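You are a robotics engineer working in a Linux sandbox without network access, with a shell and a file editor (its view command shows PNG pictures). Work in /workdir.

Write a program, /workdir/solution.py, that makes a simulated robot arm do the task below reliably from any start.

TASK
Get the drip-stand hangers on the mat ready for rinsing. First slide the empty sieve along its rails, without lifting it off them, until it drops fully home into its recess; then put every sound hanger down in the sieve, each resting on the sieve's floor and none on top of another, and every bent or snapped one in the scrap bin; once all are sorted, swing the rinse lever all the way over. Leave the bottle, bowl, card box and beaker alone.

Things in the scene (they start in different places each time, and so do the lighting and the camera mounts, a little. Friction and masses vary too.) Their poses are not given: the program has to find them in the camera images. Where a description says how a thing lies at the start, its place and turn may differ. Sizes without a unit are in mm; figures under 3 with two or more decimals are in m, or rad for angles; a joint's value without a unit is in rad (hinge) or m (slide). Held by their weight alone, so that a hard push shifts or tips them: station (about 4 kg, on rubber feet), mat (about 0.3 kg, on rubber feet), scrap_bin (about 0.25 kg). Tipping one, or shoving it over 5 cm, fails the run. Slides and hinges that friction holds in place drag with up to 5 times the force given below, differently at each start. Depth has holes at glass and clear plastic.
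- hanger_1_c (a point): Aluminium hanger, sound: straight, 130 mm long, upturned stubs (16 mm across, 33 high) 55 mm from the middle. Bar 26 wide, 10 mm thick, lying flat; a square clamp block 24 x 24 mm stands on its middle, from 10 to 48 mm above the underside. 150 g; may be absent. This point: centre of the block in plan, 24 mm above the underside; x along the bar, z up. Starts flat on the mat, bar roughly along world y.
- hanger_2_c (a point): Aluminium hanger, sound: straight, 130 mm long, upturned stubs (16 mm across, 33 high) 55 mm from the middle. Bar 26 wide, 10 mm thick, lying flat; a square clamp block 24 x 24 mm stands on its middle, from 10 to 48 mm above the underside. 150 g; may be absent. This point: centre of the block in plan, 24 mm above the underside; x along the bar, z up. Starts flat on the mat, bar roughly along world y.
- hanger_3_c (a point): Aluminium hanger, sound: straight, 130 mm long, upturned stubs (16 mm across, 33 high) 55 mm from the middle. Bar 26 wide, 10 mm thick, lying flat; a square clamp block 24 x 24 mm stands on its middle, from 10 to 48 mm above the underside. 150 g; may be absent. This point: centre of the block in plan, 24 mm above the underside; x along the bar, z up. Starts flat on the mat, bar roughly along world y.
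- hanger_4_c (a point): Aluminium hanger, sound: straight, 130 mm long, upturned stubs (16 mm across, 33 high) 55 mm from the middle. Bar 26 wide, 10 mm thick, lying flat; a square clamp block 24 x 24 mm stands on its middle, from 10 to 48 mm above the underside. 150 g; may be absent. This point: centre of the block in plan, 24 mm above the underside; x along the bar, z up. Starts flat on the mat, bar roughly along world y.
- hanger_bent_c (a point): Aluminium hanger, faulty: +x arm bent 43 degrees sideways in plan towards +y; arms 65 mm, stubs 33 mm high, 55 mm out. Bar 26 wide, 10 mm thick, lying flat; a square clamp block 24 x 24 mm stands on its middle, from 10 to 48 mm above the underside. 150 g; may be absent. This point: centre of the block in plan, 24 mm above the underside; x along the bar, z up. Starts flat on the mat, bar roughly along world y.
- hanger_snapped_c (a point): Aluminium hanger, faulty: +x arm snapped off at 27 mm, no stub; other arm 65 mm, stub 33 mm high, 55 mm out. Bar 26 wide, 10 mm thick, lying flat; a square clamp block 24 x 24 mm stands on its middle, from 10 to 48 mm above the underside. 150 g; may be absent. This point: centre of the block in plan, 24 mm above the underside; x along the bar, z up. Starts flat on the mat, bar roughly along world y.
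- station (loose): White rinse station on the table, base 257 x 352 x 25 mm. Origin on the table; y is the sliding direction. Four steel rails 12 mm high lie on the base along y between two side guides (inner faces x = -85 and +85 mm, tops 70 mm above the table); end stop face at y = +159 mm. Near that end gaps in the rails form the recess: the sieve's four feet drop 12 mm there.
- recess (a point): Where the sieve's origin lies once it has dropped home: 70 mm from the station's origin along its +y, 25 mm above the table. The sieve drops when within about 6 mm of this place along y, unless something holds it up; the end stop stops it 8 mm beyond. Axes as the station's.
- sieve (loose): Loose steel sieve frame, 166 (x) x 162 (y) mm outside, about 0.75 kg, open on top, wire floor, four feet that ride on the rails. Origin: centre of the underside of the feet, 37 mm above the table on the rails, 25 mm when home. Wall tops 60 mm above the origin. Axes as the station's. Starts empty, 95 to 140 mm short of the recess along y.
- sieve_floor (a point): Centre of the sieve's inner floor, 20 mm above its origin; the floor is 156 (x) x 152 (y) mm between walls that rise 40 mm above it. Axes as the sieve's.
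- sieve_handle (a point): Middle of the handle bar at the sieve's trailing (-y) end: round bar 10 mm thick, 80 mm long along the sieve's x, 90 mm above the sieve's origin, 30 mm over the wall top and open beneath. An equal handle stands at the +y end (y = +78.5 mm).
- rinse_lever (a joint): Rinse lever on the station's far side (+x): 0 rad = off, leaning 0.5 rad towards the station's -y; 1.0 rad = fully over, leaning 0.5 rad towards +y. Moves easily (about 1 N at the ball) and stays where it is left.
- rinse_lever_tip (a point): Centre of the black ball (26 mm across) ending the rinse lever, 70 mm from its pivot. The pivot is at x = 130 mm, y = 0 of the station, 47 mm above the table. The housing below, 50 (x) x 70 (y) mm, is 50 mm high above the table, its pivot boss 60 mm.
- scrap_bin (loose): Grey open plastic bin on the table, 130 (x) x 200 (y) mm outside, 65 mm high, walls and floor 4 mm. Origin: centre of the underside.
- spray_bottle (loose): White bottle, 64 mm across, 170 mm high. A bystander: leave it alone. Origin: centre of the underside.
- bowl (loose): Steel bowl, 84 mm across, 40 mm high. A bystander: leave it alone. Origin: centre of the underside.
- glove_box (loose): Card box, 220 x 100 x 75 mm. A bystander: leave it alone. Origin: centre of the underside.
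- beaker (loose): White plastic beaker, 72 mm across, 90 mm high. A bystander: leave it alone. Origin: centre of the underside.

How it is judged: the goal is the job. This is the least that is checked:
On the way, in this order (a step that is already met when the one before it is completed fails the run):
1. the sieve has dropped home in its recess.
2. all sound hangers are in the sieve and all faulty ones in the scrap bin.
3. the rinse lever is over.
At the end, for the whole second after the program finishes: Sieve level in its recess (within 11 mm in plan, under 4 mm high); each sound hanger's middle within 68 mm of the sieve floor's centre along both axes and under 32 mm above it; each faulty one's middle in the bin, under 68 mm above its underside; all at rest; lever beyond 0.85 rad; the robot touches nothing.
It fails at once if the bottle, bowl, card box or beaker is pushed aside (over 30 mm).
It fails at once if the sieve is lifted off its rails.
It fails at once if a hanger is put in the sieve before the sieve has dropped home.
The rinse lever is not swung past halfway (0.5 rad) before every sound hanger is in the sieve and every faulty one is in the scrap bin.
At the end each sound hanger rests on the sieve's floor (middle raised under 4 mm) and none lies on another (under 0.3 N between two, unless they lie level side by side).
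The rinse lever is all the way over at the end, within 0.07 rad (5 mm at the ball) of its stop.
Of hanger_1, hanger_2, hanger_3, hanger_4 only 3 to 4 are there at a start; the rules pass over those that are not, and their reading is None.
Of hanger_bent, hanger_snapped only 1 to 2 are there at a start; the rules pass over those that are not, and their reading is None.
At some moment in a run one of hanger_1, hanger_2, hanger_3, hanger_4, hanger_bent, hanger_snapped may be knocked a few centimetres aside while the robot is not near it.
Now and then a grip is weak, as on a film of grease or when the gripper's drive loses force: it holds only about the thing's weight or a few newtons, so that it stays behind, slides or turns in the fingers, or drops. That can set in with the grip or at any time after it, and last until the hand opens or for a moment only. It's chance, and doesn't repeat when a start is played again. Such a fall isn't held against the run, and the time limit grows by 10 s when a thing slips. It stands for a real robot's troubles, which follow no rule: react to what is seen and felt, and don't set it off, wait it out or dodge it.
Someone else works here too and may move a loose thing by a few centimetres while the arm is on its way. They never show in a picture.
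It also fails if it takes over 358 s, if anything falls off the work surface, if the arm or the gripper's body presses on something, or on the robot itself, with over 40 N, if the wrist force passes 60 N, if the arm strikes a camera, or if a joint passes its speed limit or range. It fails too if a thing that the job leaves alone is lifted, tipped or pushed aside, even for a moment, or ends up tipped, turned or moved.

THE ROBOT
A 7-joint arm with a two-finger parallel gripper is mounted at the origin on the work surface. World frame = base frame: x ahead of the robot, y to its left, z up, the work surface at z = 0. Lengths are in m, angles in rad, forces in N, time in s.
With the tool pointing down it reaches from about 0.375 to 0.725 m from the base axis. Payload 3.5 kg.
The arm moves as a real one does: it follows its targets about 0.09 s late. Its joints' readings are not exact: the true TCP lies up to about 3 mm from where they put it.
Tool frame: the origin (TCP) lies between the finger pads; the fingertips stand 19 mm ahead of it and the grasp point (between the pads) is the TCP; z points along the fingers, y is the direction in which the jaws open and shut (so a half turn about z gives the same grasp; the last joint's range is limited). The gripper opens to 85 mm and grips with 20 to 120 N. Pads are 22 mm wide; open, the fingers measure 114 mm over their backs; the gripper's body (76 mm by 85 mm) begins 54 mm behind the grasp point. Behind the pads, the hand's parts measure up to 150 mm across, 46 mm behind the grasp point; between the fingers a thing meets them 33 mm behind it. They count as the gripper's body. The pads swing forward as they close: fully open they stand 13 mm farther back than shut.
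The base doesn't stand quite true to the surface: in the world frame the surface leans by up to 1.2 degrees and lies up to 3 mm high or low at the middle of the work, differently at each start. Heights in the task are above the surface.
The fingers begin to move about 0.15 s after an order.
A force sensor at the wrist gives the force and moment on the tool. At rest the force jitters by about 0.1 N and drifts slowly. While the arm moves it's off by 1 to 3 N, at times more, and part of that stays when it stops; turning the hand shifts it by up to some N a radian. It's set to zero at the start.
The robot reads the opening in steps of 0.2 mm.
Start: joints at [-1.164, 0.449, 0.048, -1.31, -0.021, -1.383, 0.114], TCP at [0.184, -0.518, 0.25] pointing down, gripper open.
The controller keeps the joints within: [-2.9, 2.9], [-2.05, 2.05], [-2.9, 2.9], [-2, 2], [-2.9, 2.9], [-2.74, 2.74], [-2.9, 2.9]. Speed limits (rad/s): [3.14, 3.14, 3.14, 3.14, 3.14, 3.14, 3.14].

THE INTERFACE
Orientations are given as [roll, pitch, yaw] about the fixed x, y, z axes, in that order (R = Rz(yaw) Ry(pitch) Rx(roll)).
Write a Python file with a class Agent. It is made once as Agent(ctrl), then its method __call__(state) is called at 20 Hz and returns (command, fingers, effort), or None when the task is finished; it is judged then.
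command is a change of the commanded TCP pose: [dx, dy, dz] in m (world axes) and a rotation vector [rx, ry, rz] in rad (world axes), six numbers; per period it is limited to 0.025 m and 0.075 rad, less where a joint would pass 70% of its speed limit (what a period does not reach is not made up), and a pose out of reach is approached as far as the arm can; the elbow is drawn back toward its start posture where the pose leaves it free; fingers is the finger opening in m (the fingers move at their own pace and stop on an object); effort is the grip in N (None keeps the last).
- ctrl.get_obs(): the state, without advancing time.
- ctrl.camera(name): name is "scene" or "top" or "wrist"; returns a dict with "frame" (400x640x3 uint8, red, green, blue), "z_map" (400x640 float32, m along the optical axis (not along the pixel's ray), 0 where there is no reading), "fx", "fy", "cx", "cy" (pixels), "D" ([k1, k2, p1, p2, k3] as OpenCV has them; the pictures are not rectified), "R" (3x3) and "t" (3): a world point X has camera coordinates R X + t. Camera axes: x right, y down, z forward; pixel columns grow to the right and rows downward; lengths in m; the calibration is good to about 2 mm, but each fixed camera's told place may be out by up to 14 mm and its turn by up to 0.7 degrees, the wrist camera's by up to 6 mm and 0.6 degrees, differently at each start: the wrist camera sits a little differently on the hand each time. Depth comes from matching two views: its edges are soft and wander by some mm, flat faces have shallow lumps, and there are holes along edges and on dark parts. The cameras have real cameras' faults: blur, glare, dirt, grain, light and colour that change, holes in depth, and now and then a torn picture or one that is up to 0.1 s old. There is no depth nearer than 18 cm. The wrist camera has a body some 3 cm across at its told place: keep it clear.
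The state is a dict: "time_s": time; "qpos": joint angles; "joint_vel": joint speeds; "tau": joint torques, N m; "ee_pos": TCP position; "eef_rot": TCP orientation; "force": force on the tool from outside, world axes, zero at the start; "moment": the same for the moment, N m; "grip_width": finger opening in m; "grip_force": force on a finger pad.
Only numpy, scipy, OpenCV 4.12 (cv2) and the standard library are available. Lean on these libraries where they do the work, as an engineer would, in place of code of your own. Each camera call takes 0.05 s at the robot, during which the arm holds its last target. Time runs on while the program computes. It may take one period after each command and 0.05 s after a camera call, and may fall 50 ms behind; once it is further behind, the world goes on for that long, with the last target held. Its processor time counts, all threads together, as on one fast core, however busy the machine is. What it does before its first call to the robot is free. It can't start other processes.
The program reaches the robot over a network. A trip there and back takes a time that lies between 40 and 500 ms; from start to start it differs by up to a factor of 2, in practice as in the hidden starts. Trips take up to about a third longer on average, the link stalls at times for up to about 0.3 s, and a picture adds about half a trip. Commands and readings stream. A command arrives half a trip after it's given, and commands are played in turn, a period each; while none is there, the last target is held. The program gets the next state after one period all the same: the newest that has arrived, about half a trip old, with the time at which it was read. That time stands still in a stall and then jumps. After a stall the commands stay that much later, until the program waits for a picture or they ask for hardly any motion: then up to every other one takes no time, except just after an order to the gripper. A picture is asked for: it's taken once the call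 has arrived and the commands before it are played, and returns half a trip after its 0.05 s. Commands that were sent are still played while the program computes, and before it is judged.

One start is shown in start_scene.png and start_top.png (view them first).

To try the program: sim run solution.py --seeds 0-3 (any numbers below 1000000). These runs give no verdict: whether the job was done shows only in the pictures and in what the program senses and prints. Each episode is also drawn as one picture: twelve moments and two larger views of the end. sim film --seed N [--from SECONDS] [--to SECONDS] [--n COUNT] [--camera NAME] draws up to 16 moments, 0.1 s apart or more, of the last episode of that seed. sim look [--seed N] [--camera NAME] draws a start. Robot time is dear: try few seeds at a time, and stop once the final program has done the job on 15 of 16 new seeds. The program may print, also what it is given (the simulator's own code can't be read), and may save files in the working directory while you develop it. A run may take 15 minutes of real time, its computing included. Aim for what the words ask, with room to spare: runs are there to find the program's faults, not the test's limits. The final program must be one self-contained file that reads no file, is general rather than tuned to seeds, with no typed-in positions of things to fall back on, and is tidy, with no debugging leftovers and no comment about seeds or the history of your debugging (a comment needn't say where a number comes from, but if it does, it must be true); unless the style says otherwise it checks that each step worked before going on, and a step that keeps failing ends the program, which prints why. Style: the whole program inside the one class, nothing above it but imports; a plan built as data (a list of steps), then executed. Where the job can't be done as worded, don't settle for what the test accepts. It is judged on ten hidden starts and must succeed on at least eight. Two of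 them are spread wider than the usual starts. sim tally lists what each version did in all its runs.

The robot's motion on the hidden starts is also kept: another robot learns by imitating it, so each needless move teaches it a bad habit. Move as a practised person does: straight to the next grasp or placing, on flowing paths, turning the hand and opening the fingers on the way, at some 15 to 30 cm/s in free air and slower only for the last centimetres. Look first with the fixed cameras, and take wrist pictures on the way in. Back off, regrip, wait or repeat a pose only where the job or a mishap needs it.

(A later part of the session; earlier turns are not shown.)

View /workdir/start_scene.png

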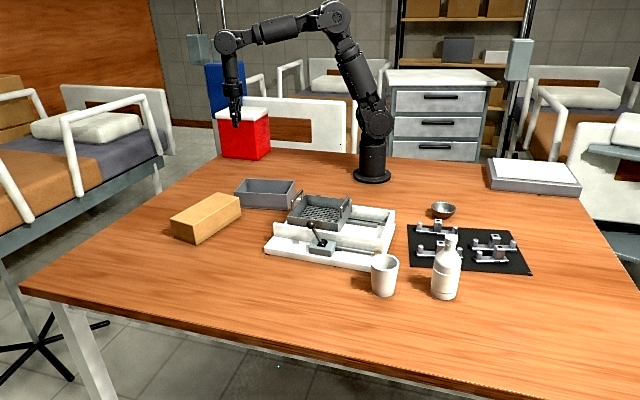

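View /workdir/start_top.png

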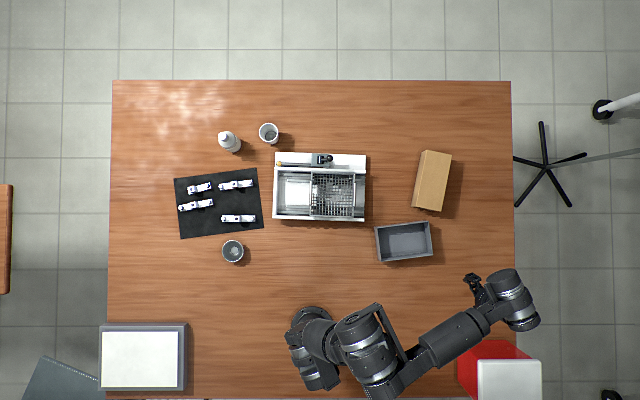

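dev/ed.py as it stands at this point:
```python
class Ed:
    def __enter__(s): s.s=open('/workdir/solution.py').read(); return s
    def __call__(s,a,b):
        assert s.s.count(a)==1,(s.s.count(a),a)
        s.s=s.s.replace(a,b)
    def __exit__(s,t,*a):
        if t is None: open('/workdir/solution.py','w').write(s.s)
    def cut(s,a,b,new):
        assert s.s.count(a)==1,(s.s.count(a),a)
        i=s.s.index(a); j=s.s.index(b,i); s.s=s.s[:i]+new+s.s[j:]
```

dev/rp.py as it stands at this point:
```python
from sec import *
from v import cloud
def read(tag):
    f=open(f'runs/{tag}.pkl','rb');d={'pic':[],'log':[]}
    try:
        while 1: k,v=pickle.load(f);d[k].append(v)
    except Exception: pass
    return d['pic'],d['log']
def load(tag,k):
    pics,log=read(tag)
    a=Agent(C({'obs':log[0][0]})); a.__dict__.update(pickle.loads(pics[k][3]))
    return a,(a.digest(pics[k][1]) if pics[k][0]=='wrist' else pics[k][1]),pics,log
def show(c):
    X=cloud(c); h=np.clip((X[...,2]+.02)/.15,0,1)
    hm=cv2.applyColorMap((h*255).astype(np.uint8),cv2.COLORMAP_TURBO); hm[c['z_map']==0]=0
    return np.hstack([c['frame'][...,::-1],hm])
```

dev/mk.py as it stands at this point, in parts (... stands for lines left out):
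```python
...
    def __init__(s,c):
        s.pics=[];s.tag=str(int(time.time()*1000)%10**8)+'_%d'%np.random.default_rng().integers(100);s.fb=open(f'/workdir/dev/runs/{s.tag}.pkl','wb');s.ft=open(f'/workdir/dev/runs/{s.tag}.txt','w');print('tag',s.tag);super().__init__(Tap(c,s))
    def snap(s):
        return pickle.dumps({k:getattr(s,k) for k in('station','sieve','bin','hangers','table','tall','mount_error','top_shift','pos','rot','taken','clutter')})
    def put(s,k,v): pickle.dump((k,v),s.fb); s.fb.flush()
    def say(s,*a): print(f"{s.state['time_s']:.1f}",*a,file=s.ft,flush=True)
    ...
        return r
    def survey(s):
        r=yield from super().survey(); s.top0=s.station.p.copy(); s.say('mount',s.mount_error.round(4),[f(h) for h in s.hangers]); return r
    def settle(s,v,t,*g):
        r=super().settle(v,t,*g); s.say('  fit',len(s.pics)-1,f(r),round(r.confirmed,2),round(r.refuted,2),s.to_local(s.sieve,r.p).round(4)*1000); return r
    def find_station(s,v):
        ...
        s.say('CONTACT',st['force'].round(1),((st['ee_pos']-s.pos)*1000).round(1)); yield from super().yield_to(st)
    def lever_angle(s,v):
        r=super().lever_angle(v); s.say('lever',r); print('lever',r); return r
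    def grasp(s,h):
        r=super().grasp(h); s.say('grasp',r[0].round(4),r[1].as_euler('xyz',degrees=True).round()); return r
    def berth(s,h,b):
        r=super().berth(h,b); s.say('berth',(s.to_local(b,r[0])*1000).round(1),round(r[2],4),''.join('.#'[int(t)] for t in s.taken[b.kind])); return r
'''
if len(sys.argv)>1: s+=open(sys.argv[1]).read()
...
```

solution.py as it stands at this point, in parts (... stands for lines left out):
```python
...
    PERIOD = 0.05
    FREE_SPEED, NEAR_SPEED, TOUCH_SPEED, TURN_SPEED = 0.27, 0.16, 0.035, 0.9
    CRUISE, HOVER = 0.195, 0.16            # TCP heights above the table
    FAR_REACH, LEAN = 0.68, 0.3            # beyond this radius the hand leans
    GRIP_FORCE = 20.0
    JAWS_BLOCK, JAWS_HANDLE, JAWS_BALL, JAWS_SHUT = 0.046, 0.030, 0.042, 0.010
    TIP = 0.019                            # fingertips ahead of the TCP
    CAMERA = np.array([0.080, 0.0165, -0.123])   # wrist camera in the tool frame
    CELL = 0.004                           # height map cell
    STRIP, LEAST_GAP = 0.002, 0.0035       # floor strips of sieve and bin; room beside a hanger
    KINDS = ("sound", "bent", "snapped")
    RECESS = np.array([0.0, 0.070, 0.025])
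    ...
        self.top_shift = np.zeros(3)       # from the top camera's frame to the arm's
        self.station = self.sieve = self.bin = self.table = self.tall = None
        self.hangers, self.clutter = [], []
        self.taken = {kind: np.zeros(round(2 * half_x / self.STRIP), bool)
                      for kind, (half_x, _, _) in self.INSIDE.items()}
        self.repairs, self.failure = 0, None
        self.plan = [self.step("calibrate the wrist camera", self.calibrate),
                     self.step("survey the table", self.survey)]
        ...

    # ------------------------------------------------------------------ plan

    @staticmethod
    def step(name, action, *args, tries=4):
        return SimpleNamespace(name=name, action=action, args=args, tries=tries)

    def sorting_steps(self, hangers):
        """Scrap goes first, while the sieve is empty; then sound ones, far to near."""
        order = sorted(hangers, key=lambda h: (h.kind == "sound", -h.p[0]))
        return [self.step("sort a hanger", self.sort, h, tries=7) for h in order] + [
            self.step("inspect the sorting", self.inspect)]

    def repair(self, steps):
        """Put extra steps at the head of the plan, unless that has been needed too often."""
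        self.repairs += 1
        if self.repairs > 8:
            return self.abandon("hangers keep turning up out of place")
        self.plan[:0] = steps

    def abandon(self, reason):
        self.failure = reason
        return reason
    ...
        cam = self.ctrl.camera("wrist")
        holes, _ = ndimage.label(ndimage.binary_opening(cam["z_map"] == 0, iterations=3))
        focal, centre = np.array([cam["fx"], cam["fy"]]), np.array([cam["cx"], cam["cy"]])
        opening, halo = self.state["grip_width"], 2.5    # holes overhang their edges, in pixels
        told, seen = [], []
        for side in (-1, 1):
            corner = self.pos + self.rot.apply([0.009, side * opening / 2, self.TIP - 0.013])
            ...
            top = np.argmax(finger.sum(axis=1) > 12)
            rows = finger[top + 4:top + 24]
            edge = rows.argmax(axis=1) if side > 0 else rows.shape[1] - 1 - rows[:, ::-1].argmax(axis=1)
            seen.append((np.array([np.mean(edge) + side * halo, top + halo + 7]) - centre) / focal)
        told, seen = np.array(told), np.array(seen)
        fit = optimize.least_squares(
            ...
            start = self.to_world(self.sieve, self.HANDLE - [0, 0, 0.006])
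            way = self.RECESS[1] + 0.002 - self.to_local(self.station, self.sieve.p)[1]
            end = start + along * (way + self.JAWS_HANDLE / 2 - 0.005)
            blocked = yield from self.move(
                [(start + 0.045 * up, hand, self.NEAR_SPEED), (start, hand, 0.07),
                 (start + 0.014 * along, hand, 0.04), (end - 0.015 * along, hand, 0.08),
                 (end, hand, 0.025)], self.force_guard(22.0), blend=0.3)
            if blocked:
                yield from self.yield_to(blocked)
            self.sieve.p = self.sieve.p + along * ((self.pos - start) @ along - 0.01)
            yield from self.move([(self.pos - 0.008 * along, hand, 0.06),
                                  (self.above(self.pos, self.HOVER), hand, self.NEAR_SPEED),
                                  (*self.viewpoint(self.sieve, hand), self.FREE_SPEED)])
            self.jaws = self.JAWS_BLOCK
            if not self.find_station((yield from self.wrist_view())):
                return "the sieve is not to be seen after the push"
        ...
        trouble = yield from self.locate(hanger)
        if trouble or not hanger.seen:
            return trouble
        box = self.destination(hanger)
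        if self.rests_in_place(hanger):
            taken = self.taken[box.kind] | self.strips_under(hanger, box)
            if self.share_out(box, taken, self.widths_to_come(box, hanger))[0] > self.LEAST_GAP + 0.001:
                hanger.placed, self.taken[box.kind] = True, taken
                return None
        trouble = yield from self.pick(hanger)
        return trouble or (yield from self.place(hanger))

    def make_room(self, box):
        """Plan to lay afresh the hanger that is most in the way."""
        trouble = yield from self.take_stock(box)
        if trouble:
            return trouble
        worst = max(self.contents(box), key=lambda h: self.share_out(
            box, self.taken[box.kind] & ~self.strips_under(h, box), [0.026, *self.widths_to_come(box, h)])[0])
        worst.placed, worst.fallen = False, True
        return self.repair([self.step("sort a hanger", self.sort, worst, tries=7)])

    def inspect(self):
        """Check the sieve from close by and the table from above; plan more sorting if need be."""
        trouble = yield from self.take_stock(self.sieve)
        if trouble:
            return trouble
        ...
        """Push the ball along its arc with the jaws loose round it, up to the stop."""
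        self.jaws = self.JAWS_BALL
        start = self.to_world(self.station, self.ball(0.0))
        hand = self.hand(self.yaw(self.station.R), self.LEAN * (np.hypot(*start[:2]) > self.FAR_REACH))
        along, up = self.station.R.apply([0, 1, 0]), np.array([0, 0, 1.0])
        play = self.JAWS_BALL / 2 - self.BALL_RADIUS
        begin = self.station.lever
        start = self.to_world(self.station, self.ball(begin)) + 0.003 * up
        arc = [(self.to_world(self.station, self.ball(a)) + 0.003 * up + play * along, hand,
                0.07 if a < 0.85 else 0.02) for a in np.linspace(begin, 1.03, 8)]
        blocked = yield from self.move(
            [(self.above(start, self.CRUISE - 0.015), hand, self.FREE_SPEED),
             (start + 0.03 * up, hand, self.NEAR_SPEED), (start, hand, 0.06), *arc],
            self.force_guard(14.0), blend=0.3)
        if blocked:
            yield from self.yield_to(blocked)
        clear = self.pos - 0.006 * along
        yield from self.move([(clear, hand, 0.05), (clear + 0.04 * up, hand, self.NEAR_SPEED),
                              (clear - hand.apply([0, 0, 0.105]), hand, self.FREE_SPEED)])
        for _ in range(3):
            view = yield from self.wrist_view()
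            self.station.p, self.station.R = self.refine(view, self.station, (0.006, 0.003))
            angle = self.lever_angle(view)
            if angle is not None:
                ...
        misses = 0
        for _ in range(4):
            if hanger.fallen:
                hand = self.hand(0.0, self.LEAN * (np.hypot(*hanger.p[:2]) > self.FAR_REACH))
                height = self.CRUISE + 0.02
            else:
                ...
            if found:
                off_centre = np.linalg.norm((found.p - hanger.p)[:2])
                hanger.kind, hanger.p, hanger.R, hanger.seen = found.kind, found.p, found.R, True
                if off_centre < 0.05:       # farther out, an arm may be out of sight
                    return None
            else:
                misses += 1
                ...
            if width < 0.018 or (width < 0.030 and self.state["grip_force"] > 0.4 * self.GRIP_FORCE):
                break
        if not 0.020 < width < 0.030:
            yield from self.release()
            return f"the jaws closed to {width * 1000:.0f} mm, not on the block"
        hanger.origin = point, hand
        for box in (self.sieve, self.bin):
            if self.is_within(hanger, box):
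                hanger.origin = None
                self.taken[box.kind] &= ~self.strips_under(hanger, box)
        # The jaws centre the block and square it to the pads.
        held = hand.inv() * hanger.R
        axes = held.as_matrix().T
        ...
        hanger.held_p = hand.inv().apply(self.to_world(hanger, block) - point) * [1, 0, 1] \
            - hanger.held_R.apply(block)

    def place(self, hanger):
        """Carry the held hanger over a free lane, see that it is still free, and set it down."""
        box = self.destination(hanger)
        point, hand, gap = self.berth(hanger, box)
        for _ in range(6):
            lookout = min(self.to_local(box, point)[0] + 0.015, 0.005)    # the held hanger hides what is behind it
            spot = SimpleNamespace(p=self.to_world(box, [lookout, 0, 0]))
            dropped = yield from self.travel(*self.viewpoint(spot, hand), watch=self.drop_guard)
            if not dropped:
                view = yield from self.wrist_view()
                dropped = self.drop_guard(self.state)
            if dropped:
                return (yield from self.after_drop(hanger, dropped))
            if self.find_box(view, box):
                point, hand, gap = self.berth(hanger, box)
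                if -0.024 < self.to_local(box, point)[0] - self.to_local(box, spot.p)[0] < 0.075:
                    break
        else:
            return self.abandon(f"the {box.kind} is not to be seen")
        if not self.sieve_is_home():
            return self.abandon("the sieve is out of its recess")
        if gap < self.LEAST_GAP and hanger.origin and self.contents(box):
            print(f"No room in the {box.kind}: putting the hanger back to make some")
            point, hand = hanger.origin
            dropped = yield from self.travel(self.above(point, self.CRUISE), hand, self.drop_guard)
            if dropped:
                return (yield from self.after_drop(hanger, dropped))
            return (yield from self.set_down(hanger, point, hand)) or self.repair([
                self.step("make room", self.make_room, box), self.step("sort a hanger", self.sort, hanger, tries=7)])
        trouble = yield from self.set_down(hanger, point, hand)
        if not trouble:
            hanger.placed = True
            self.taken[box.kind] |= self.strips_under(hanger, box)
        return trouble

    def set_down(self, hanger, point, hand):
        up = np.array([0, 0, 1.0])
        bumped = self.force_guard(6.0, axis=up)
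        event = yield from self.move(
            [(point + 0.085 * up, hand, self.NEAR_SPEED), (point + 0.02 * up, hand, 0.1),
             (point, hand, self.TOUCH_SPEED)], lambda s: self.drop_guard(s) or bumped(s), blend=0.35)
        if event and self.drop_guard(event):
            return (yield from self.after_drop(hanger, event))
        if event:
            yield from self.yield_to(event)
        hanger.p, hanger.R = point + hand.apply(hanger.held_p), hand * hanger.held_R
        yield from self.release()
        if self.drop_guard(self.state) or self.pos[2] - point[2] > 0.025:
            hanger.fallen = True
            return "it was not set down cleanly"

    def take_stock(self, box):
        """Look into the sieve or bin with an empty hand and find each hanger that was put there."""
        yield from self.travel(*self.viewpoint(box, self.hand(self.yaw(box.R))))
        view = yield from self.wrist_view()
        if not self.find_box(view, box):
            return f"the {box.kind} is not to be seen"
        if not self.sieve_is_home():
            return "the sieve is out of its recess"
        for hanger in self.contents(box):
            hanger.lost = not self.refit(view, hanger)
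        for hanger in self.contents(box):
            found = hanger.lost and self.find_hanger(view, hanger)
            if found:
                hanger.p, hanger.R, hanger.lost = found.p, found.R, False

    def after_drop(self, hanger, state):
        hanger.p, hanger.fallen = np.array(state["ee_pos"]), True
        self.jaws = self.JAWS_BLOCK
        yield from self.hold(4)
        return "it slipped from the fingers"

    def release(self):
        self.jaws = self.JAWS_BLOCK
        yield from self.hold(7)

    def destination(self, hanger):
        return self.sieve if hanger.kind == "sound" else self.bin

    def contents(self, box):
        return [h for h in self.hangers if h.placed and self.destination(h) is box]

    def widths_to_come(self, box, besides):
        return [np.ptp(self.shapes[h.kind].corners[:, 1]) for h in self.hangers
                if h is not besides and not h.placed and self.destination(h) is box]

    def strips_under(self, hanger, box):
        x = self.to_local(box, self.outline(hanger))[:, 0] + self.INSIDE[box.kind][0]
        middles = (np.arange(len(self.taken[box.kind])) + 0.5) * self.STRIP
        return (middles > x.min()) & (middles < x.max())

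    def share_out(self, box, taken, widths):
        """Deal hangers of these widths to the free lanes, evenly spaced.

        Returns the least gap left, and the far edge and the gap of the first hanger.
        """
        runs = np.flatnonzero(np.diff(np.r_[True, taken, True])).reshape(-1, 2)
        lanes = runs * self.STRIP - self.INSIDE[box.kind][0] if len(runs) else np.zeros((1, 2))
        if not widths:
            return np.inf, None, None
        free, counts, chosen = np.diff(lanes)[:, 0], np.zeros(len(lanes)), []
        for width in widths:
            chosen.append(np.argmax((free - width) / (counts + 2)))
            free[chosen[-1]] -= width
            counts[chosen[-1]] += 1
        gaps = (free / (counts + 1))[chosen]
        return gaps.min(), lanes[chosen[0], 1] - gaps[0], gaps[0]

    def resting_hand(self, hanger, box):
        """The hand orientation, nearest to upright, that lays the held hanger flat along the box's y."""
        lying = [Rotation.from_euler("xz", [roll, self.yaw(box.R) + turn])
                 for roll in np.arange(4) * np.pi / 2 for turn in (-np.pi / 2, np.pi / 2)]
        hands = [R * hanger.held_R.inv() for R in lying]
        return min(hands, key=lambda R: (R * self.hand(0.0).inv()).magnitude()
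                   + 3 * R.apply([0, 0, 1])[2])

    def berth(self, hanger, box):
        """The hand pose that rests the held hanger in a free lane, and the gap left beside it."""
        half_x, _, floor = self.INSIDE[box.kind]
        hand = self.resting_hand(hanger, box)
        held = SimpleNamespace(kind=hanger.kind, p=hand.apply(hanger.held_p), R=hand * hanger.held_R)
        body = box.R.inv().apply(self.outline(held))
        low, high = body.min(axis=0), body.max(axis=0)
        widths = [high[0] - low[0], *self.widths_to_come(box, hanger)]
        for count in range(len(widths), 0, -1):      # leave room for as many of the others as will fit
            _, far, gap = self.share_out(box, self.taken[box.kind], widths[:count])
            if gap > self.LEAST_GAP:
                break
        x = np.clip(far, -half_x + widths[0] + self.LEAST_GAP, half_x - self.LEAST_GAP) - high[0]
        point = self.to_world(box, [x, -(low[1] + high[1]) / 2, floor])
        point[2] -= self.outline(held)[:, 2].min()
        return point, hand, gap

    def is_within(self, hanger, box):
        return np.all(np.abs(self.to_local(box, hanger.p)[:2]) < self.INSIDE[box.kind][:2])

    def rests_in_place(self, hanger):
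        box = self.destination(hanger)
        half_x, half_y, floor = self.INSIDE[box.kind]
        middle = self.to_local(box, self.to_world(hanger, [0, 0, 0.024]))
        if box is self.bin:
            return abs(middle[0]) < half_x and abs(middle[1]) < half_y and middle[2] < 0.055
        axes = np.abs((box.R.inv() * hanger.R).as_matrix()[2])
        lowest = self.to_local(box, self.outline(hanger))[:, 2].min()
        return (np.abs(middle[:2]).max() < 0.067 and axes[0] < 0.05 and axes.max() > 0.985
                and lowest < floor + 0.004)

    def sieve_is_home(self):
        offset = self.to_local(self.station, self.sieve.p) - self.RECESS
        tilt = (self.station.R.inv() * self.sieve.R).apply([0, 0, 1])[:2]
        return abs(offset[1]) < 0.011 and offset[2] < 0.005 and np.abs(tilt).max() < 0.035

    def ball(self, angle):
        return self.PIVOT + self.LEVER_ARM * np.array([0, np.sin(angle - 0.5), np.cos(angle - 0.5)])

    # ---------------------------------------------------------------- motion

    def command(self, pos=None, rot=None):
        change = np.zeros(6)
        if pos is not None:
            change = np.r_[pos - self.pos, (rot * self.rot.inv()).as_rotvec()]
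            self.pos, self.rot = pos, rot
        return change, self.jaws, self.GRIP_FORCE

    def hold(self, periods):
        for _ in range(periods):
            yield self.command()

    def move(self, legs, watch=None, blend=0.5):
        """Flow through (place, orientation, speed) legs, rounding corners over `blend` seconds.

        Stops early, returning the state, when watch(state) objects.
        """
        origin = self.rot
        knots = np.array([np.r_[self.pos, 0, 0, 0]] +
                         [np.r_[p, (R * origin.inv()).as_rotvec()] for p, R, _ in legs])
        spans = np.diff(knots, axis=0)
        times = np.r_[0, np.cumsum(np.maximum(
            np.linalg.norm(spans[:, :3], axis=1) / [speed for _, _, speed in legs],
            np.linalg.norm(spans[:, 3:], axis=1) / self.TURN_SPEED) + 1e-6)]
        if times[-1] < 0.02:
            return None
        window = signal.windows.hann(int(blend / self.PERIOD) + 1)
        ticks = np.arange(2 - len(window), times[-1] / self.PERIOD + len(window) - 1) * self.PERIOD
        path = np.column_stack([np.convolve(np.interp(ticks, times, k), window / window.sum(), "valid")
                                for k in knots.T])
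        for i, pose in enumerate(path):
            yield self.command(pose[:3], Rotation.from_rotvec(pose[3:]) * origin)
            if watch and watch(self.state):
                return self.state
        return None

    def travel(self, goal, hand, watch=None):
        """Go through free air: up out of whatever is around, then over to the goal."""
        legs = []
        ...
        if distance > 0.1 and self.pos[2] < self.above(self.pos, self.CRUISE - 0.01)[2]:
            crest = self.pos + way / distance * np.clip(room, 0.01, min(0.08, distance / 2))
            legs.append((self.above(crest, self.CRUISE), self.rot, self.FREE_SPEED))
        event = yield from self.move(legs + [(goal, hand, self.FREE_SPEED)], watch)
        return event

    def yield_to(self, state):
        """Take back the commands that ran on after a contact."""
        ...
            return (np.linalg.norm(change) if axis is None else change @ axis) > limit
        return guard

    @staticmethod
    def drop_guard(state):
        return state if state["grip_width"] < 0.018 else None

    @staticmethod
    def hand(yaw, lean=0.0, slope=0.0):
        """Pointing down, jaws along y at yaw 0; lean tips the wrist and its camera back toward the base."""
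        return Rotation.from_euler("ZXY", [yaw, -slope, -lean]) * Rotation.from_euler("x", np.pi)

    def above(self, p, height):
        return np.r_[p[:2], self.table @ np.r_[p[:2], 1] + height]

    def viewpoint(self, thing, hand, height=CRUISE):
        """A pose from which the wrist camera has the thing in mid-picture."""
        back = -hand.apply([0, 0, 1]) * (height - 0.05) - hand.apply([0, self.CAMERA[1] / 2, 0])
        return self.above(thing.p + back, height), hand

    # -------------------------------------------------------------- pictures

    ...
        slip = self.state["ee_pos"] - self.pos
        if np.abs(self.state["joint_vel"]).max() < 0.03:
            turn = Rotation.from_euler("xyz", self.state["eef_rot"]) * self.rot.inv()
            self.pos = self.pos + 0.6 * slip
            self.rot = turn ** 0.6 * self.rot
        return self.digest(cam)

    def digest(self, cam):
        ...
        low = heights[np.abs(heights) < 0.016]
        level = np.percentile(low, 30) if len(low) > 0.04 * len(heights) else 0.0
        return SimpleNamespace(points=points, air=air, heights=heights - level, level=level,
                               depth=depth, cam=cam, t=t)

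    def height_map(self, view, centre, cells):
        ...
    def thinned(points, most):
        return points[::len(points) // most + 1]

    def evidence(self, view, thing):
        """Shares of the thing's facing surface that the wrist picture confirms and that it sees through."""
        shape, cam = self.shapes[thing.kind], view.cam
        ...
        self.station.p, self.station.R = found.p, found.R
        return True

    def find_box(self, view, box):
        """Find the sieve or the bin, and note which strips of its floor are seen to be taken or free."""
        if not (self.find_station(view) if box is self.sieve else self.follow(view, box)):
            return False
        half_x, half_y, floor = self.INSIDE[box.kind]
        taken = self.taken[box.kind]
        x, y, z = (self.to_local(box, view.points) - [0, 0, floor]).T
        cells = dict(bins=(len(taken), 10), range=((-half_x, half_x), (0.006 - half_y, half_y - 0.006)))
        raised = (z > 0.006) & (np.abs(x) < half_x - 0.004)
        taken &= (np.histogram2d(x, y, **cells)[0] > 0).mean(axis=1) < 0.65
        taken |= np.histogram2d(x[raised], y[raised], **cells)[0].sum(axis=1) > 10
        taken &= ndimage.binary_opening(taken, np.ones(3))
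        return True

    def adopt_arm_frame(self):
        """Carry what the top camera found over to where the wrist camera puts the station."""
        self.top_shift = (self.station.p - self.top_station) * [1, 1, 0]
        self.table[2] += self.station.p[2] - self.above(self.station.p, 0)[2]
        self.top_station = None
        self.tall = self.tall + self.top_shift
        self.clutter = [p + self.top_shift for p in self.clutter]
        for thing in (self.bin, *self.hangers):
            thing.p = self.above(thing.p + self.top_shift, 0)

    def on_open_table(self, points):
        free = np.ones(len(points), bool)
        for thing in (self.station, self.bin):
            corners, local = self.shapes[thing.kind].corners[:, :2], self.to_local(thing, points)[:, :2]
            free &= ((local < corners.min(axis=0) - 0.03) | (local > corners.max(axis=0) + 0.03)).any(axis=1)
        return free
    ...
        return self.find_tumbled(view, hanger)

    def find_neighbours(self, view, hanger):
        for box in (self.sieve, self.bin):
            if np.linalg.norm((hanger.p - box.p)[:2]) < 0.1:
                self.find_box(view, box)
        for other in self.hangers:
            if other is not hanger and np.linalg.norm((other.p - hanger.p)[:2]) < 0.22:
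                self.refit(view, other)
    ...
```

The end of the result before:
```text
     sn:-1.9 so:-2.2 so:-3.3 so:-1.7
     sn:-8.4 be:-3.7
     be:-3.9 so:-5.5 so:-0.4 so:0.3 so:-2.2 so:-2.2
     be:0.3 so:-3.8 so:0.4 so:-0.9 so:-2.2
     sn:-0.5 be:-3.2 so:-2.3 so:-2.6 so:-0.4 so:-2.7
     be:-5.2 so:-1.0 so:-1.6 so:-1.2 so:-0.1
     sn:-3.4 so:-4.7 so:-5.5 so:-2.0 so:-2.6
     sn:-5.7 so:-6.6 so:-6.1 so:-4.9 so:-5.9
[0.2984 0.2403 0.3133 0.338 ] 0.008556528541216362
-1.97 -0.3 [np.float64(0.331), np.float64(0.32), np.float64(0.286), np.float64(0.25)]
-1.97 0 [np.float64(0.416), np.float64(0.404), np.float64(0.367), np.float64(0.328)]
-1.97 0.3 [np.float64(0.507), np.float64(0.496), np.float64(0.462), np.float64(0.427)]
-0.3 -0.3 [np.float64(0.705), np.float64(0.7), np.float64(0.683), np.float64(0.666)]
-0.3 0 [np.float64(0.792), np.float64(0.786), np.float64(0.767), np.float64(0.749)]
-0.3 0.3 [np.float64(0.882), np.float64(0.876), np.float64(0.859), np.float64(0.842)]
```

```bash
cd /workdir/dev; python3 - <<'E'
from ed import *
with Ed() as rep:
  cut=rep.cut
  rep('''    FAR_REACH, LEAN = 0.68, 0.3            # beyond this radius the hand leans
''','''    NEAR_REACH, FAR_REACH = 0.39, 0.68     # outside these radii the hand leans
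    LEAN, HAND_LENGTH = 0.3, 0.3
''')
  rep('''        self.taken = {kind: np.zeros(round(2 * half_x / self.STRIP), bool)
                      for kind, (half_x, _, _) in self.INSIDE.items()}
''','''        self.taken = np.zeros(round(2 * self.INSIDE["sieve"][0] / self.STRIP), bool)
''')
  rep("# floor strips of sieve and bin; room beside a hanger","# strips of the sieve's floor; least room beside a hanger")
  rep('''        """Scrap goes first, while the sieve is empty; then sound ones, far to near."""
        order = sorted(hangers, key=lambda h: (h.kind == "sound", -h.p[0]))
''','''        """Scrap goes first, while the sieve is empty; then sound ones, far to near, like the lanes."""
        order = sorted(hangers, key=lambda h: (h.kind == "sound", -h.p[0] - self.grasp(h)[1].apply([0, 0, 1])[0]))
''')
  rep('''            yield from self.move([(self.pos - 0.008 * along, hand, 0.06),
                                  (self.above(self.pos, self.HOVER), hand, self.NEAR_SPEED),
                                  (*self.viewpoint(self.sieve, hand), self.FREE_SPEED)])
''','''            clear = self.pos - 0.007 * along
            yield from self.move([(clear, hand, 0.035), (self.above(clear, self.HOVER), hand, self.NEAR_SPEED),
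                                  (*self.viewpoint(self.sieve, hand), self.FREE_SPEED)], blend=0.3)
''')
  cut('''        box = self.destination(hanger)
        if self.rests_in_place(hanger):''',"    def inspect",'''        if self.rests_in_place(hanger):
            taken = self.taken | self.strips_under(hanger)
            if hanger.kind != "sound" or self.share_out(taken, self.widths_to_come(hanger))[0] > self.LEAST_GAP:
                hanger.placed, self.taken = True, taken
                return None
        trouble = yield from self.pick(hanger)
        return trouble or (yield from self.place(hanger))

    def make_room(self):
        """Plan to lay afresh the hanger in the sieve that is most in the way."""
        trouble = yield from self.take_stock()
        if trouble:
            return trouble
        worst = max(self.contents(self.sieve), key=lambda h: self.share_out(
            self.taken & ~self.strips_under(h), [self.BAR_WIDTH, *self.widths_to_come(h)])[0])
        worst.placed, worst.fallen = False, True
        return self.repair([self.step("sort a hanger", self.sort, worst, tries=7)])

''')
  rep("    TIP = ","    BAR_WIDTH = 0.026\n    TIP = ")
  rep("self.take_stock(self.sieve)","self.take_stock()")
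  cut("        arc = [(self.to_world","        for _ in range(3):\n            view = yield from self.wrist_view()\n            self.station.p",'''        arc = [(self.to_world(self.station, self.ball(a)) + 0.003 * up + play * along, hand,
                0.07 if a < 0.9 else 0.03) for a in np.linspace(begin, 1.0, 8)]
        blocked = yield from self.move(
            [(self.above(start, self.CRUISE - 0.015), hand, self.FREE_SPEED),
             (start + 0.03 * up, hand, self.NEAR_SPEED), (start, hand, 0.06), *arc,
             (arc[-1][0] + 0.002 * along, hand, 0.015)], self.force_guard(25.0), blend=0.3)
        if blocked:
            yield from self.yield_to(blocked)
        clear = self.pos - 0.008 * along
        yield from self.move([(clear, hand, 0.03), (clear + 0.04 * up, hand, self.NEAR_SPEED),
                              (clear - hand.apply([0, 0, 0.105]), hand, self.FREE_SPEED)], blend=0.3)
''')
  rep("hand = self.hand(self.yaw(self.station.R), self.LEAN * (np.hypot(*start[:2]) > self.FAR_REACH))","hand = self.hand(self.yaw(self.station.R), self.leans(start)[0])")
  rep("hand = self.hand(0.0, self.LEAN * (np.hypot(*hanger.p[:2]) > self.FAR_REACH))","hand = self.hand(0.0, max(self.leans(hanger.p)[0], 0))")
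  rep('''                if off_centre < 0.05:       # farther out, an arm may be out of sight
''','''                hanger.surroundings = view.points
                if off_centre < 0.05:       # farther out, an arm may be out of sight
''')
  cut("    def grasp(","        blocked = yield from self.move(\n            [(point + 0.06",'''    def grasp(self, hanger, across=False):
        """TCP place and hand orientation for gripping the block, jaws along or across the bar."""
        bar, side, top = hanger.R.as_matrix().T
        jaw_axis = side if across else bar
        jaw_axis = jaw_axis * (1 if jaw_axis[1] < 0 else -1)
        yaw = np.arctan2(jaw_axis[0], -jaw_axis[1])
        slope = np.arcsin(jaw_axis[2])
        slope = np.clip(slope, -0.6, 0.6) * (abs(slope) > 0.06)
        point = self.to_world(hanger, [0, 0, 0.008 if top[2] < -0.6 else 0.035])
        point[2] = max(point[2], self.outline(hanger)[:, 2].min() + self.TIP + 0.005)
        for lean in self.leans(point):
            hand = self.hand(yaw, lean, slope)
            offset = self.tall - (point + hand.apply(self.CAMERA))
            if not np.any((np.hypot(offset[:, 0], offset[:, 1]) < 0.055) & (offset[:, 2] > -0.03)):
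                break
        return point, hand

    def leans(self, point):
        """The leans with which the hand reaches a point, the least first."""
        radius = np.hypot(*point[:2])
        if radius < self.NEAR_REACH:
            return [-self.LEAN]
        return [0.0, self.LEAN, 0.5][int(radius > self.FAR_REACH):]

    def free_grasp(self, hanger):
        """The first grasp and jaw opening whose way down is clear of everything else, if any."""
        points = self.thinned(hanger.surroundings, 40000)
        points = points[np.abs(points - hanger.p).max(axis=1) < 0.13]
        points = points[self.distance(self.shapes[hanger.kind], self.to_local(hanger, points)) > 0.005]
        walls = [self.to_world(thing, self.shapes[thing.kind].skin) for thing in (self.station, self.sieve, self.bin)]
        points = np.vstack([points, *walls])
        _, side, top = hanger.R.as_matrix().T
        ways = [False] * int(top[2] > -0.6) + [True] * int(abs(side[2]) < 0.6)    # the bar may cover the block
        for across, opening in product(ways, (self.JAWS_BLOCK, 0.034)):
            point, hand = self.grasp(hanger, across)
            lowered = points[None] - point - np.arange(0, 0.08, 0.02)[:, None, None] * [0, 0, 1]
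            x, y, z = (lowered.reshape(-1, 3) @ hand.as_matrix()).T
            x, y = np.abs(x), np.abs(y)
            struck = (x < 0.013) & (y < opening / 2 + 0.016) & (z < self.TIP - 0.002) \\
                | (x < 0.02) & (y < 0.066) & (z < -0.04) | (x < 0.04) & (y < 0.045) & (z < -0.052)
            if struck.sum() < 6:
                return point, hand, opening
        return None

    def pick(self, hanger):
        grasp = self.free_grasp(hanger)
        if not grasp:
            return "there is no room for the fingers"
        point, hand, self.jaws = grasp
        hanger.opening, up = self.jaws, np.array([0, 0, 1.0])
''')
  rep('''            yield from self.release()
            return f"the jaws''','''            yield from self.release(hanger)
            return f"the jaws''')
  rep('''        for box in (self.sieve, self.bin):
            if self.is_within(hanger, box):
                hanger.origin = None
                self.taken[box.kind] &= ~self.strips_under(hanger, box)
''','''        if self.is_within(hanger, self.sieve):
            hanger.origin = None
            self.taken &= ~self.strips_under(hanger)
''')
  cut("    def place(self","    def rests_in_place",'''    def place(self, hanger):
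        """Carry the held hanger to where it belongs, see where there is room, and set it down."""
        box = self.destination(hanger)
        point, hand, gap = self.berth(hanger, None)
        for _ in range(6):
            # The held hanger hides what lies behind it from the camera.
            lookout = min(self.to_local(box, point)[0] + 0.015, 0.005) if box is self.sieve else -0.015
            spot = SimpleNamespace(p=self.to_world(box, [lookout, 0, 0]))
            dropped = yield from self.travel(*self.viewpoint(spot, hand), watch=self.drop_guard)
            if not dropped:
                view = yield from self.wrist_view()
                dropped = self.drop_guard(self.state)
            if dropped:
                return self.after_drop(hanger, dropped)
            if self.find_box(view, box):
                point, hand, gap = self.berth(hanger, view)
                if box is self.bin or -0.024 < self.to_local(box, point)[0] - self.to_local(box, spot.p)[0] < 0.075:
                    break
        else:
            return self.abandon(f"the {box.kind} is not to be seen")
        if not self.sieve_is_home():
            return self.abandon("the sieve is out of its recess")
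        sag = self.sag(view, hanger)
        if box is self.sieve and gap < self.LEAST_GAP and hanger.origin and self.contents(box):
            print("No room in the sieve: putting the hanger back to make some")
            point, hand = hanger.origin
            dropped = yield from self.travel(self.above(point, self.CRUISE), hand, self.drop_guard)
            if dropped:
                return self.after_drop(hanger, dropped)
            return (yield from self.set_down(hanger, point, hand, sag)) or self.repair([
                self.step("make room", self.make_room), self.step("sort a hanger", self.sort, hanger, tries=7)])
        trouble = yield from self.set_down(hanger, point, hand, sag)
        if not trouble:
            hanger.placed = True
            self.taken |= self.strips_under(hanger)
        return trouble

    def set_down(self, hanger, point, hand, sag):
        """Lower the hanger and let go; one that has shifted in the fingers feels its way to the floor."""
        up = np.array([0, 0, 1.0])
        bumped = self.force_guard(4.5 if sag else 6.0, axis=up)
        event = yield from self.move(
            [(point + (0.085 + sag / 2) * up, hand, self.NEAR_SPEED), (point + (0.015 + sag) * up, hand, 0.1),
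             (point, hand, 0.012 if sag else self.TOUCH_SPEED)],
            lambda state: self.drop_guard(state) or bumped(state), blend=0.35)
        if event and self.drop_guard(event):
            return self.after_drop(hanger, event)
        if event:
            yield from self.yield_to(event)
        hanger.p, hanger.R = point + hand.apply(hanger.held_p), hand * hanger.held_R
        dropped = yield from self.release(hanger)
        if dropped or self.pos[2] - point[2] > 0.006:
            hanger.fallen = True
            return "it may not lie as it should"

    def take_stock(self):
        """Look into the sieve with an empty hand and find each hanger that was put there."""
        yield from self.travel(*self.viewpoint(self.sieve, self.hand(self.yaw(self.sieve.R))))
        view = yield from self.wrist_view()
        if not self.find_box(view, self.sieve):
            return "the sieve is not to be seen"
        if not self.sieve_is_home():
            return "the sieve is out of its recess"
        for hanger in self.contents(self.sieve):
            hanger.lost = not self.refit(view, hanger)
        for hanger in self.contents(self.sieve):
            found = hanger.lost and self.find_hanger(view, hanger)
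            if found and found.kind == hanger.kind:
                hanger.p, hanger.R, hanger.lost = found.p, found.R, False

    def after_drop(self, hanger, state):
        self.jaws = self.JAWS_BLOCK
        if hanger.origin and np.linalg.norm(state["ee_pos"] - hanger.origin[0]) < 0.08:
            return "it stayed behind"
        hanger.p, hanger.fallen = np.array(state["ee_pos"]), True
        return "it slipped from the fingers"

    def release(self, hanger):
        """Open the jaws; tells whether they turn out to have been empty."""
        self.jaws, empty = hanger.opening, False
        for _ in range(7):
            yield self.command()
            empty = empty or bool(self.drop_guard(self.state))
        return empty

    def destination(self, hanger):
        return self.sieve if hanger.kind == "sound" else self.bin

    def contents(self, box):
        return [h for h in self.hangers if h.placed and self.destination(h) is box]

    def widths_to_come(self, besides):
        """The widths of the other hangers that are still to go where this one goes."""
        return [np.ptp(self.shapes[h.kind].corners[:, 1]) for h in self.hangers
                if h is not besides and not h.placed and self.destination(h) is self.destination(besides)]

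    def strips_under(self, hanger):
        x = self.to_local(self.sieve, self.outline(hanger))[:, 0] + self.INSIDE["sieve"][0]
        middles = (np.arange(len(self.taken)) + 0.5) * self.STRIP
        return (middles > x.min()) & (middles < x.max()) & self.is_within(hanger, self.sieve)

    def share_out(self, taken, widths):
        """Deal hangers of these widths to the sieve's free lanes, evenly spaced.

        Returns the least gap left, and the far edge and the gap of the first hanger.
        """
        if not widths:
            return np.inf, None, None
        runs = np.flatnonzero(np.diff(np.r_[True, taken, True])).reshape(-1, 2)
        lanes = runs * self.STRIP - self.INSIDE["sieve"][0] if len(runs) else np.zeros((1, 2))
        free, counts, chosen = np.diff(lanes)[:, 0], np.zeros(len(lanes)), []
        for width in widths:
            chosen.append(np.argmax((free - width) / (counts + 2)))
            free[chosen[-1]] -= width
            counts[chosen[-1]] += 1
        gaps = (free / (counts + 1))[chosen]
        return gaps.min(), lanes[chosen[0], 1] - gaps[0], gaps[0]

    def resting_hand(self, hanger, box):
        """The hand orientation, nearest to upright, that lays the held hanger flat along the box's y."""
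        lying = [Rotation.from_euler("xz", [roll, self.yaw(box.R) + turn])
                 for roll in np.arange(4) * np.pi / 2 for turn in (-np.pi / 2, np.pi / 2)]
        return min((R * hanger.held_R.inv() for R in lying),
                   key=lambda R: (R * self.hand(0.0).inv()).magnitude() + 3 * R.apply([0, 0, 1])[2])

    def berth(self, hanger, view):
        """The hand pose that rests the held hanger on free floor, and the gap left beside it."""
        box = self.destination(hanger)
        hand = self.resting_hand(hanger, box)
        for _ in range(4):
            if box is self.sieve:
                point, turned, gap = self.lane_in_sieve(hanger, hand)
            else:
                point, turned, gap = self.spot_in_bin(hanger, hand, view)
            pointing = hand.apply([0, 0, 1])
            wrist = point - self.HAND_LENGTH * pointing
            if np.hypot(*wrist[:2]) > min(self.NEAR_REACH, np.hypot(*point[:2]) - 0.01):
                break
            hand = Rotation.align_vectors([[0, 0, -1]], [pointing])[0] ** 0.5 * hand    # too near to lean so far
        point[2] -= self.load(hanger, turned)[:, 2].min()
        return point, turned, gap

    def load(self, hanger, hand):
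        """Points on the held hanger and the opened fingers, measured from the TCP."""
        shape, back = self.shapes[hanger.kind], hanger.opening / 2 + 0.015
        body = hanger.held_R.apply(np.vstack([shape.corners, shape.skin[::8]])) + hanger.held_p
        return hand.apply(np.vstack([body, list(product((-0.011, 0.011), (-back, back), [0]))]))

    def lane_in_sieve(self, hanger, hand):
        half_x, _, floor = self.INSIDE["sieve"]
        body = self.sieve.R.inv().apply(self.load(hanger, hand))
        low, high = body.min(axis=0), body.max(axis=0)
        widths = [high[0] - low[0], *self.widths_to_come(hanger)]
        for count in range(len(widths), 0, -1):      # leave room for as many of the others as will fit
            _, far, gap = self.share_out(self.taken, widths[:count])
            if gap > self.LEAST_GAP:
                break
        x = np.clip(far, -half_x + widths[0] + self.LEAST_GAP, half_x - self.LEAST_GAP) - high[0]
        return self.to_world(self.sieve, [x, -(low[1] + high[1]) / 2, floor]), hand, gap

    def spot_in_bin(self, hanger, hand, view):
        """The place and turn with most room around; toward a far corner if more scrap is to come."""
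        half_x, half_y, floor = self.INSIDE["bin"]
        corner = np.array([half_x, half_y])
        free = np.ones(np.rint(2 * corner / self.STRIP).astype(int), bool)
        if view:
            local = self.to_local(self.bin, view.points)
            raised = local[(local[:, 2] > floor + 0.006) & (np.abs(local[:, :2]) < corner - 0.005).all(axis=1)]
            counts = np.histogram2d(*raised[:, :2].T, free.shape, np.c_[-corner, corner])[0]
            free = ndimage.uniform_filter(counts, 3) < 0.5
        room = (ndimage.distance_transform_edt(np.pad(free, 1))[1:-1, 1:-1] - 0.5) * self.STRIP
        spots = np.array(list(product(*(np.arange(0.012 - h, h - 0.012, 0.004) for h in corner))))
        radius = np.hypot(*self.to_world(self.bin, np.c_[spots, spots[:, 0] * 0])[:, :2].T)
        appeal = np.minimum(radius - self.NEAR_REACH, 0) * 0.2 + (
            spots @ [0.05, -0.02] if self.widths_to_come(hanger) else -0.01 * np.hypot(*spots.T))
        best = None
        for turn in (0.0, 0.3, -0.3, 0.6, -0.6):
            turned = Rotation.from_euler("z", turn) * hand
            cells = (spots[:, None] + self.bin.R.inv().apply(self.load(hanger, turned))[:, :2] + corner) / self.STRIP
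            gaps = ndimage.map_coordinates(room, cells.transpose(2, 0, 1) - 0.5, order=0, cval=-1).min(axis=1)
            merit = np.minimum(gaps, 0.012) + appeal - 0.01 * abs(turn)
            if best is None or merit.max() > best[0]:
                best = merit.max(), spots[merit.argmax()], turned, gaps[merit.argmax()]
            if best[3] > 0.008:
                break
        _, spot, turned, gap = best
        rest = floor if gap > 0.002 else floor + 0.052       # with no room it is let go above what is there
        return self.to_world(self.bin, [*spot, rest]), turned, gap

    def is_within(self, hanger, box):
        return np.all(np.abs(self.to_local(box, hanger.p)[:2]) < self.INSIDE[box.kind][:2])

''')
  cut("    def find_box","    def adopt_arm",'''    def find_box(self, view, box):
        """Find the bin, or the sieve and which strips of its floor are seen to be taken or free."""
        if box is self.bin:
            return self.follow(view, box)
        if not self.find_station(view):
            return False
        half_x, half_y, floor = self.INSIDE["sieve"]
        x, y, z = (self.to_local(box, view.points) - [0, 0, floor]).T
        cells = dict(bins=(len(self.taken), 10), range=((-half_x, half_x), (0.006 - half_y, half_y - 0.006)))
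        raised = (z > 0.006) & (np.abs(x) < half_x - 0.004)
        hidden = (np.histogram2d(x, y, **cells)[0] > 0).mean(axis=1) < 0.65
        covered = np.histogram2d(x[raised], y[raised], **cells)[0].sum(axis=1) > 10
        self.taken = ndimage.binary_opening(self.taken & hidden | covered, np.ones(3))
        return True

    def sag(self, view, hanger):
        """How far the held hanger may have slid down, going by its far edge in the picture; 0 if not at all."""
        cam = view.cam
        stem = self.shapes[hanger.kind].corners[:8] * [0, 1.08, 1]
        held = self.pos + self.rot.apply(hanger.held_R.apply(stem) + hanger.held_p)
        pixels = [self.project(view, held + self.rot.apply([0, 0, slide]))[0] for slide in (0.0, 0.01)]
        (u, v), lower = (p[p[:, 1].argmin()] for p in pixels)
        close = np.median(cam["z_map"][:, int(u) - 15:int(u) + 16], axis=1) < 0.21
        edge = np.argmax(ndimage.binary_opening(close, np.ones(40))) + self.HALO
        slide = 0.01 * (edge - v) / (lower[1] - v)
        return min(abs(slide), 0.025) if abs(slide) > 0.007 else 0.0

''')
  rep('''        opening, halo = self.state["grip_width"], 2.5    # holes overhang their edges, in pixels
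''','''        opening = self.state["grip_width"]
''')
  rep("side * halo, top + halo + 7]","side * self.HALO, top + self.HALO + 7]")
  rep("    CELL = ","    HALO = 2.5                             # pixels by which holes in depth overhang a near thing\n    CELL = ")
  cut("    def evidence","    def settle",'''    @staticmethod
    def project(view, points):
        """Pixels and camera coordinates of world points."""
        cam = view.cam
        local = points @ cam["R"].T + view.t
        return local[:, :2] / local[:, 2:] * [cam["fx"], cam["fy"]] + [cam["cx"], cam["cy"]], local

    def evidence(self, view, thing):
        """Shares of the thing's facing surface that the wrist picture confirms and that it sees through."""
        shape = self.shapes[thing.kind]
        pixels, local = self.project(view, self.to_world(thing, shape.skin))
        normals = shape.normals @ (view.cam["R"] @ thing.R.as_matrix()).T
        facing = np.sum(local * normals, axis=1) < -0.35 * np.linalg.norm(local, axis=1)
        depth = ndimage.map_coordinates(view.cam["z_map"], pixels[facing, ::-1].T, order=0)
        beyond, count = (depth - local[facing, 2])[depth > 0], max(facing.sum(), 1)
        return np.sum(np.abs(beyond) < 0.004) / count, np.sum(beyond > 0.005) / count

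''')
  rep("depth=depth, cam=cam","cam=cam")
  rep('''        event = yield from self.move(legs + [(goal, hand, self.FREE_SPEED)], watch)
        return event
''','''        start = legs[-1][0] if legs else self.pos
        line = goal - start
        share = -(start[:2] @ line[:2]) / max(line[:2] @ line[:2], 1e-9)
        nearest = start + share * line
        if 0.2 < share < 0.8 and np.hypot(*nearest[:2]) < self.NEAR_REACH:     # swing wide of the base
            nearest[:2] *= self.NEAR_REACH / np.hypot(*nearest[:2])
            legs.append((nearest, (hand * self.rot.inv()) ** share * self.rot, self.FREE_SPEED))
        return (yield from self.move(legs + [(goal, hand, self.FREE_SPEED)], watch))
''')
  rep('''            self.pos = self.pos + 0.6 * slip
            self.rot = turn ** 0.6 * self.rot
''','''            trust = 0.6 if np.linalg.norm(slip) < 0.004 else 1.0
            self.pos, self.rot = self.pos + trust * slip, turn ** trust * self.rot
''')
  rep("for i, pose in enumerate(path):","for pose in path:")
s=open('mk.py').read()
s=s.replace("""r=super().berth(h,b); s.say('berth',(s.to_local(b,r[0])*1000).round(1),round(r[2],4),''.join('.#'[int(t)] for t in s.taken[b.kind])); return r""","""r=super().berth(h,b); s.say('berth',(s.to_local(s.destination(h),r[0])*1000).round(1),r[1].as_euler('xyz',degrees=True).round(),round(r[2],4),''.join('.#'[int(t)] for t in s.taken)); return r
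    def sag(s,v,h):
        r=super().sag(v,h)
        if r: print('SAG',r,s.state['time_s'])
        return r""").replace("def grasp(s,h):\n        r=super().grasp(h); s.say('grasp',r[0].round(4),r[1].as_euler('xyz',degrees=True).round()); return r","def free_grasp(s,h):\n        r=super().free_grasp(h); s.say('grasp',r and (r[0].round(4),r[1].as_euler('xyz',degrees=True).round(),r[2])); return r")
s=s.replace("return pickle.dumps({k:getattr(s,k)","return pickle.dumps({k:([SimpleNamespace(**{a:b for a,b in vars(h).items() if a!='surroundings'}) for h in s.hangers] if k=='hangers' else getattr(s,k))")
open('mk.py','w').write(s)
E
cat > t5.py <<'E'
from rp import *
import glob
for f in sorted(glob.glob('runs/199[1-9]*.pkl')+glob.glob('runs/200*.pkl')):
  tag=f[5:-4];pics,log=read(tag);a=Agent(C({'obs':log[0][0]}));out=[]
  for k,(n,c,t,s) in enumerate(pics):
    if n!='wrist' or k<4: continue
    st=min(log,key=lambda l:abs(l[0]['time_s']-t))[0];a.__dict__.update(pickle.loads(s));a.taken=a.taken['sieve'];v=a.digest(c)
    if .02<st['grip_width']<.026:
        h=[h for h in a.hangers if hasattr(h,'held_R') and not h.placed][-1];h.opening=.046;b=a.destination(h);a.find_box(v,b);t0=time.process_time();r=a.berth(h,v)
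        out.append(f"[{h.kind[:2]} sag {a.sag(v,h)} {(a.to_local(b,r[0])*1000).round()} {r[1].as_euler('xyz',degrees=True).round()[1:]} {r[2]:.3f} {time.process_time()-t0:.2f}]")
    else:
        h=min(a.hangers,key=lambda h:np.linalg.norm(h.p[:2]-a.pos[:2]))
        if h.placed: continue
        f=a.find_hanger(v,h)
        if not f: out.append('NONE');continue
        f.surroundings=v.points;t0=time.process_time();g=a.free_grasp(f);out.append(f"g{g and (g[1].as_euler('xyz',degrees=True).round()[1:].tolist(),g[2])} {time.process_time()-t0:.2f}")
  print(tag,*out,sep='\n   ')
E
OMP_NUM_THREADS=1 python3 t5.py
```

```text
19910650_47
   g([0.0, 2.0], 0.046) 0.01
   [sn sag 0.0 [-1.  0. 39.] [ 0. -4.] 0.031 0.01]
   g([0.0, 7.0], 0.046) 0.01
   [so sag 0.0 [46.  1. 55.] [-0. -3.] 0.019 0.00]
   g([-17.0, 6.0], 0.046) 0.01
   [so sag 0.0 [ 1.  1. 55.] [-17.  -3.] 0.020 0.00]
   g([0.0, -2.0], 0.046) 0.01
   [so sag 0.0 [-45.   1.  55.] [-1. -3.] 0.020 0.00]
19910652_70
   g([0.0, 0.0], 0.046) 0.01
   [sn sag 0.0 [ 36. -16.  39.] [-16.   4.] 0.013 0.01]
   g([0.0, 1.0], 0.046) 0.01
   [be sag 0.0 [ -0. -20.  39.] [1. 5.] 0.005 0.02]
   g([0.0, -87.0], 0.034) 0.01
19910674_35
   g([0.0, 9.0], 0.046) 0.00
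   [be sag 0.0 [ 7.  1. 39.] [-0.  7.] 0.015 0.01]
   g([-17.0, 5.0], 0.046) 0.01
   [so sag 0.0 [54.  2. 55.] [-17.  -2.] 0.010 0.00]
   g([0.0, 9.0], 0.046) 0.01
   [so sag 0.0 [18.  2. 55.] [-0. -2.] 0.010 0.00]
   g([0.0, 13.0], 0.046) 0.01
   [so sag 0.0 [21.  2. 55.] [-0. -3.] 0.007 0.00]
   g([0.0, 19.0], 0.046) 0.00
   [so sag 0.0 [-35.   2.  55.] [-1. -2.] 0.030 0.00]
   [so sag 0.0 [-12.   2.  55.] [-1. -2.] 0.007 0.00]
19910948_91
   g([0.0, 4.0], 0.046) 0.00
   g([0.0, 4.0], 0.046) 0.00
   [be sag 0.0 [ 6.  0. 39.] [-1.  4.] 0.015 0.01]
   g([-17.0, 9.0], 0.046) 0.00
   [so sag 0.0 [53.  1. 55.] [-19.   6.] 0.010 0.00]
   g([0.0, 6.0], 0.046) 0.00
   [so sag 0.0 [16.  1. 55.] [-1.  6.] 0.010 0.00]
   g([0.0, 6.0], 0.046) 0.00
   [so sag 0.0 [-20.   1.  55.] [-2.  6.] 0.010 0.00]
   g([0.0, 11.0], 0.046) 0.00
   g([0.0, 11.0], 0.046) 0.00
   [so sag 0.0 [-56.   1.  55.] [-3.  7.] 0.010 0.00]
19970300_9
   g([0.0, 13.0], 0.046) 0.00
   g([0.0, 13.0], 0.046) 0.00
   g([0.0, 13.0], 0.046) 0.00
   [sn sag 0.0 [ 35. -16.  39.] [-1. -6.] 0.013 0.01]
   g([0.0, 8.0], 0.046) 0.00
   [be sag 0.0 [-9. 20. 39.] [ -1. -23.] 0.010 0.01]
   g([0.0, 13.0], 0.046) 0.00
   [so sag 0.0 [53.  0. 55.] [-1. -2.] 0.010 0.00]
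   g([-17.0, 7.0], 0.046) 0.01
   [so sag 0.0 [17.  0. 55.] [-18.  -2.] 0.010 0.00]
   g([0.0, -1.0], 0.046) 0.00
   [so sag 0.0 [-20.   0.  55.] [-1. -2.] 0.010 0.00]
   g([0.0, 3.0], 0.046) 0.00
   [so sag 0.0 [-56.   0.  55.] [-1. -2.] 0.010 0.00]
19996731_15
   g([0.0, -8.0], 0.046) 0.00
   [be sag 0.0 [ 7.  1. 39.] [-0. -1.] 0.015 0.01]
   g([0.0, -7.0], 0.046) 0.00
   [so sag 0.0 [54.  1. 55.] [-0. -1.] 0.010 0.00]
   g([-17.0, -8.0], 0.046) 0.01
   [so sag 0.0 [18.  2. 55.] [-18.  -1.] 0.010 0.00]
   g([0.0, 7.0], 0.046) 0.00
   g([0.0, 7.0], 0.046) 0.00
   [so sag 0.0 [-18.   1.  55.] [ 0. -1.] 0.011 0.00]
   g([0.0, 8.0], 0.046) 0.00
   [so sag 0.0 [-54.   1.  55.] [ 1. -1.] 0.011 0.00]
20014650_15
   g([0.0, 3.0], 0.046) 0.01
   [sn sag 0.0 [-2.  0. 39.] [-1. -8.] 0.031 0.01]
   g([0.0, 2.0], 0.046) 0.00
   [so sag 0.0 [53.  1. 55.] [-2.  0.] 0.010 0.00]
   g([0.0, 10.0], 0.046) 0.00
   [so sag 0.0 [17.  1. 55.] [-18.   1.] 0.010 0.00]
   g([0.0, 9.0], 0.046) 0.00
   [so sag 0.0 [-20.   1.  55.] [-1.  1.] 0.010 0.00]
   g([0.0, 10.0], 0.046) 0.00
   [so sag 0.0 [-56.   1.  55.] [-2.  0.] 0.010 0.00]
20032771_13
   g([0.0, 7.0], 0.046) 0.01
   [sn sag 0.0 [-1.  1. 39.] [ 0. -7.] 0.031 0.01]
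   g([0.0, 13.0], 0.046) 0.00
   [so sag 0.0 [55.  1. 55.] [ 0. -1.] 0.010 0.00]
   g([0.0, 21.0], 0.046) 0.01
   [so sag 0.0 [18.  1. 55.] [ 0. -1.] 0.010 0.00]
   g([0.0, 19.0], 0.046) 0.00
   [so sag 0.0 [-18.   1.  55.] [-0. -1.] 0.011 0.00]
   g([0.0, 5.0], 0.046) 0.01
   g([0.0, 5.0], 0.046) 0.00
   [so sag 0.0 [-54.   1.  55.] [ 8. -1.] 0.011 0.00]
```

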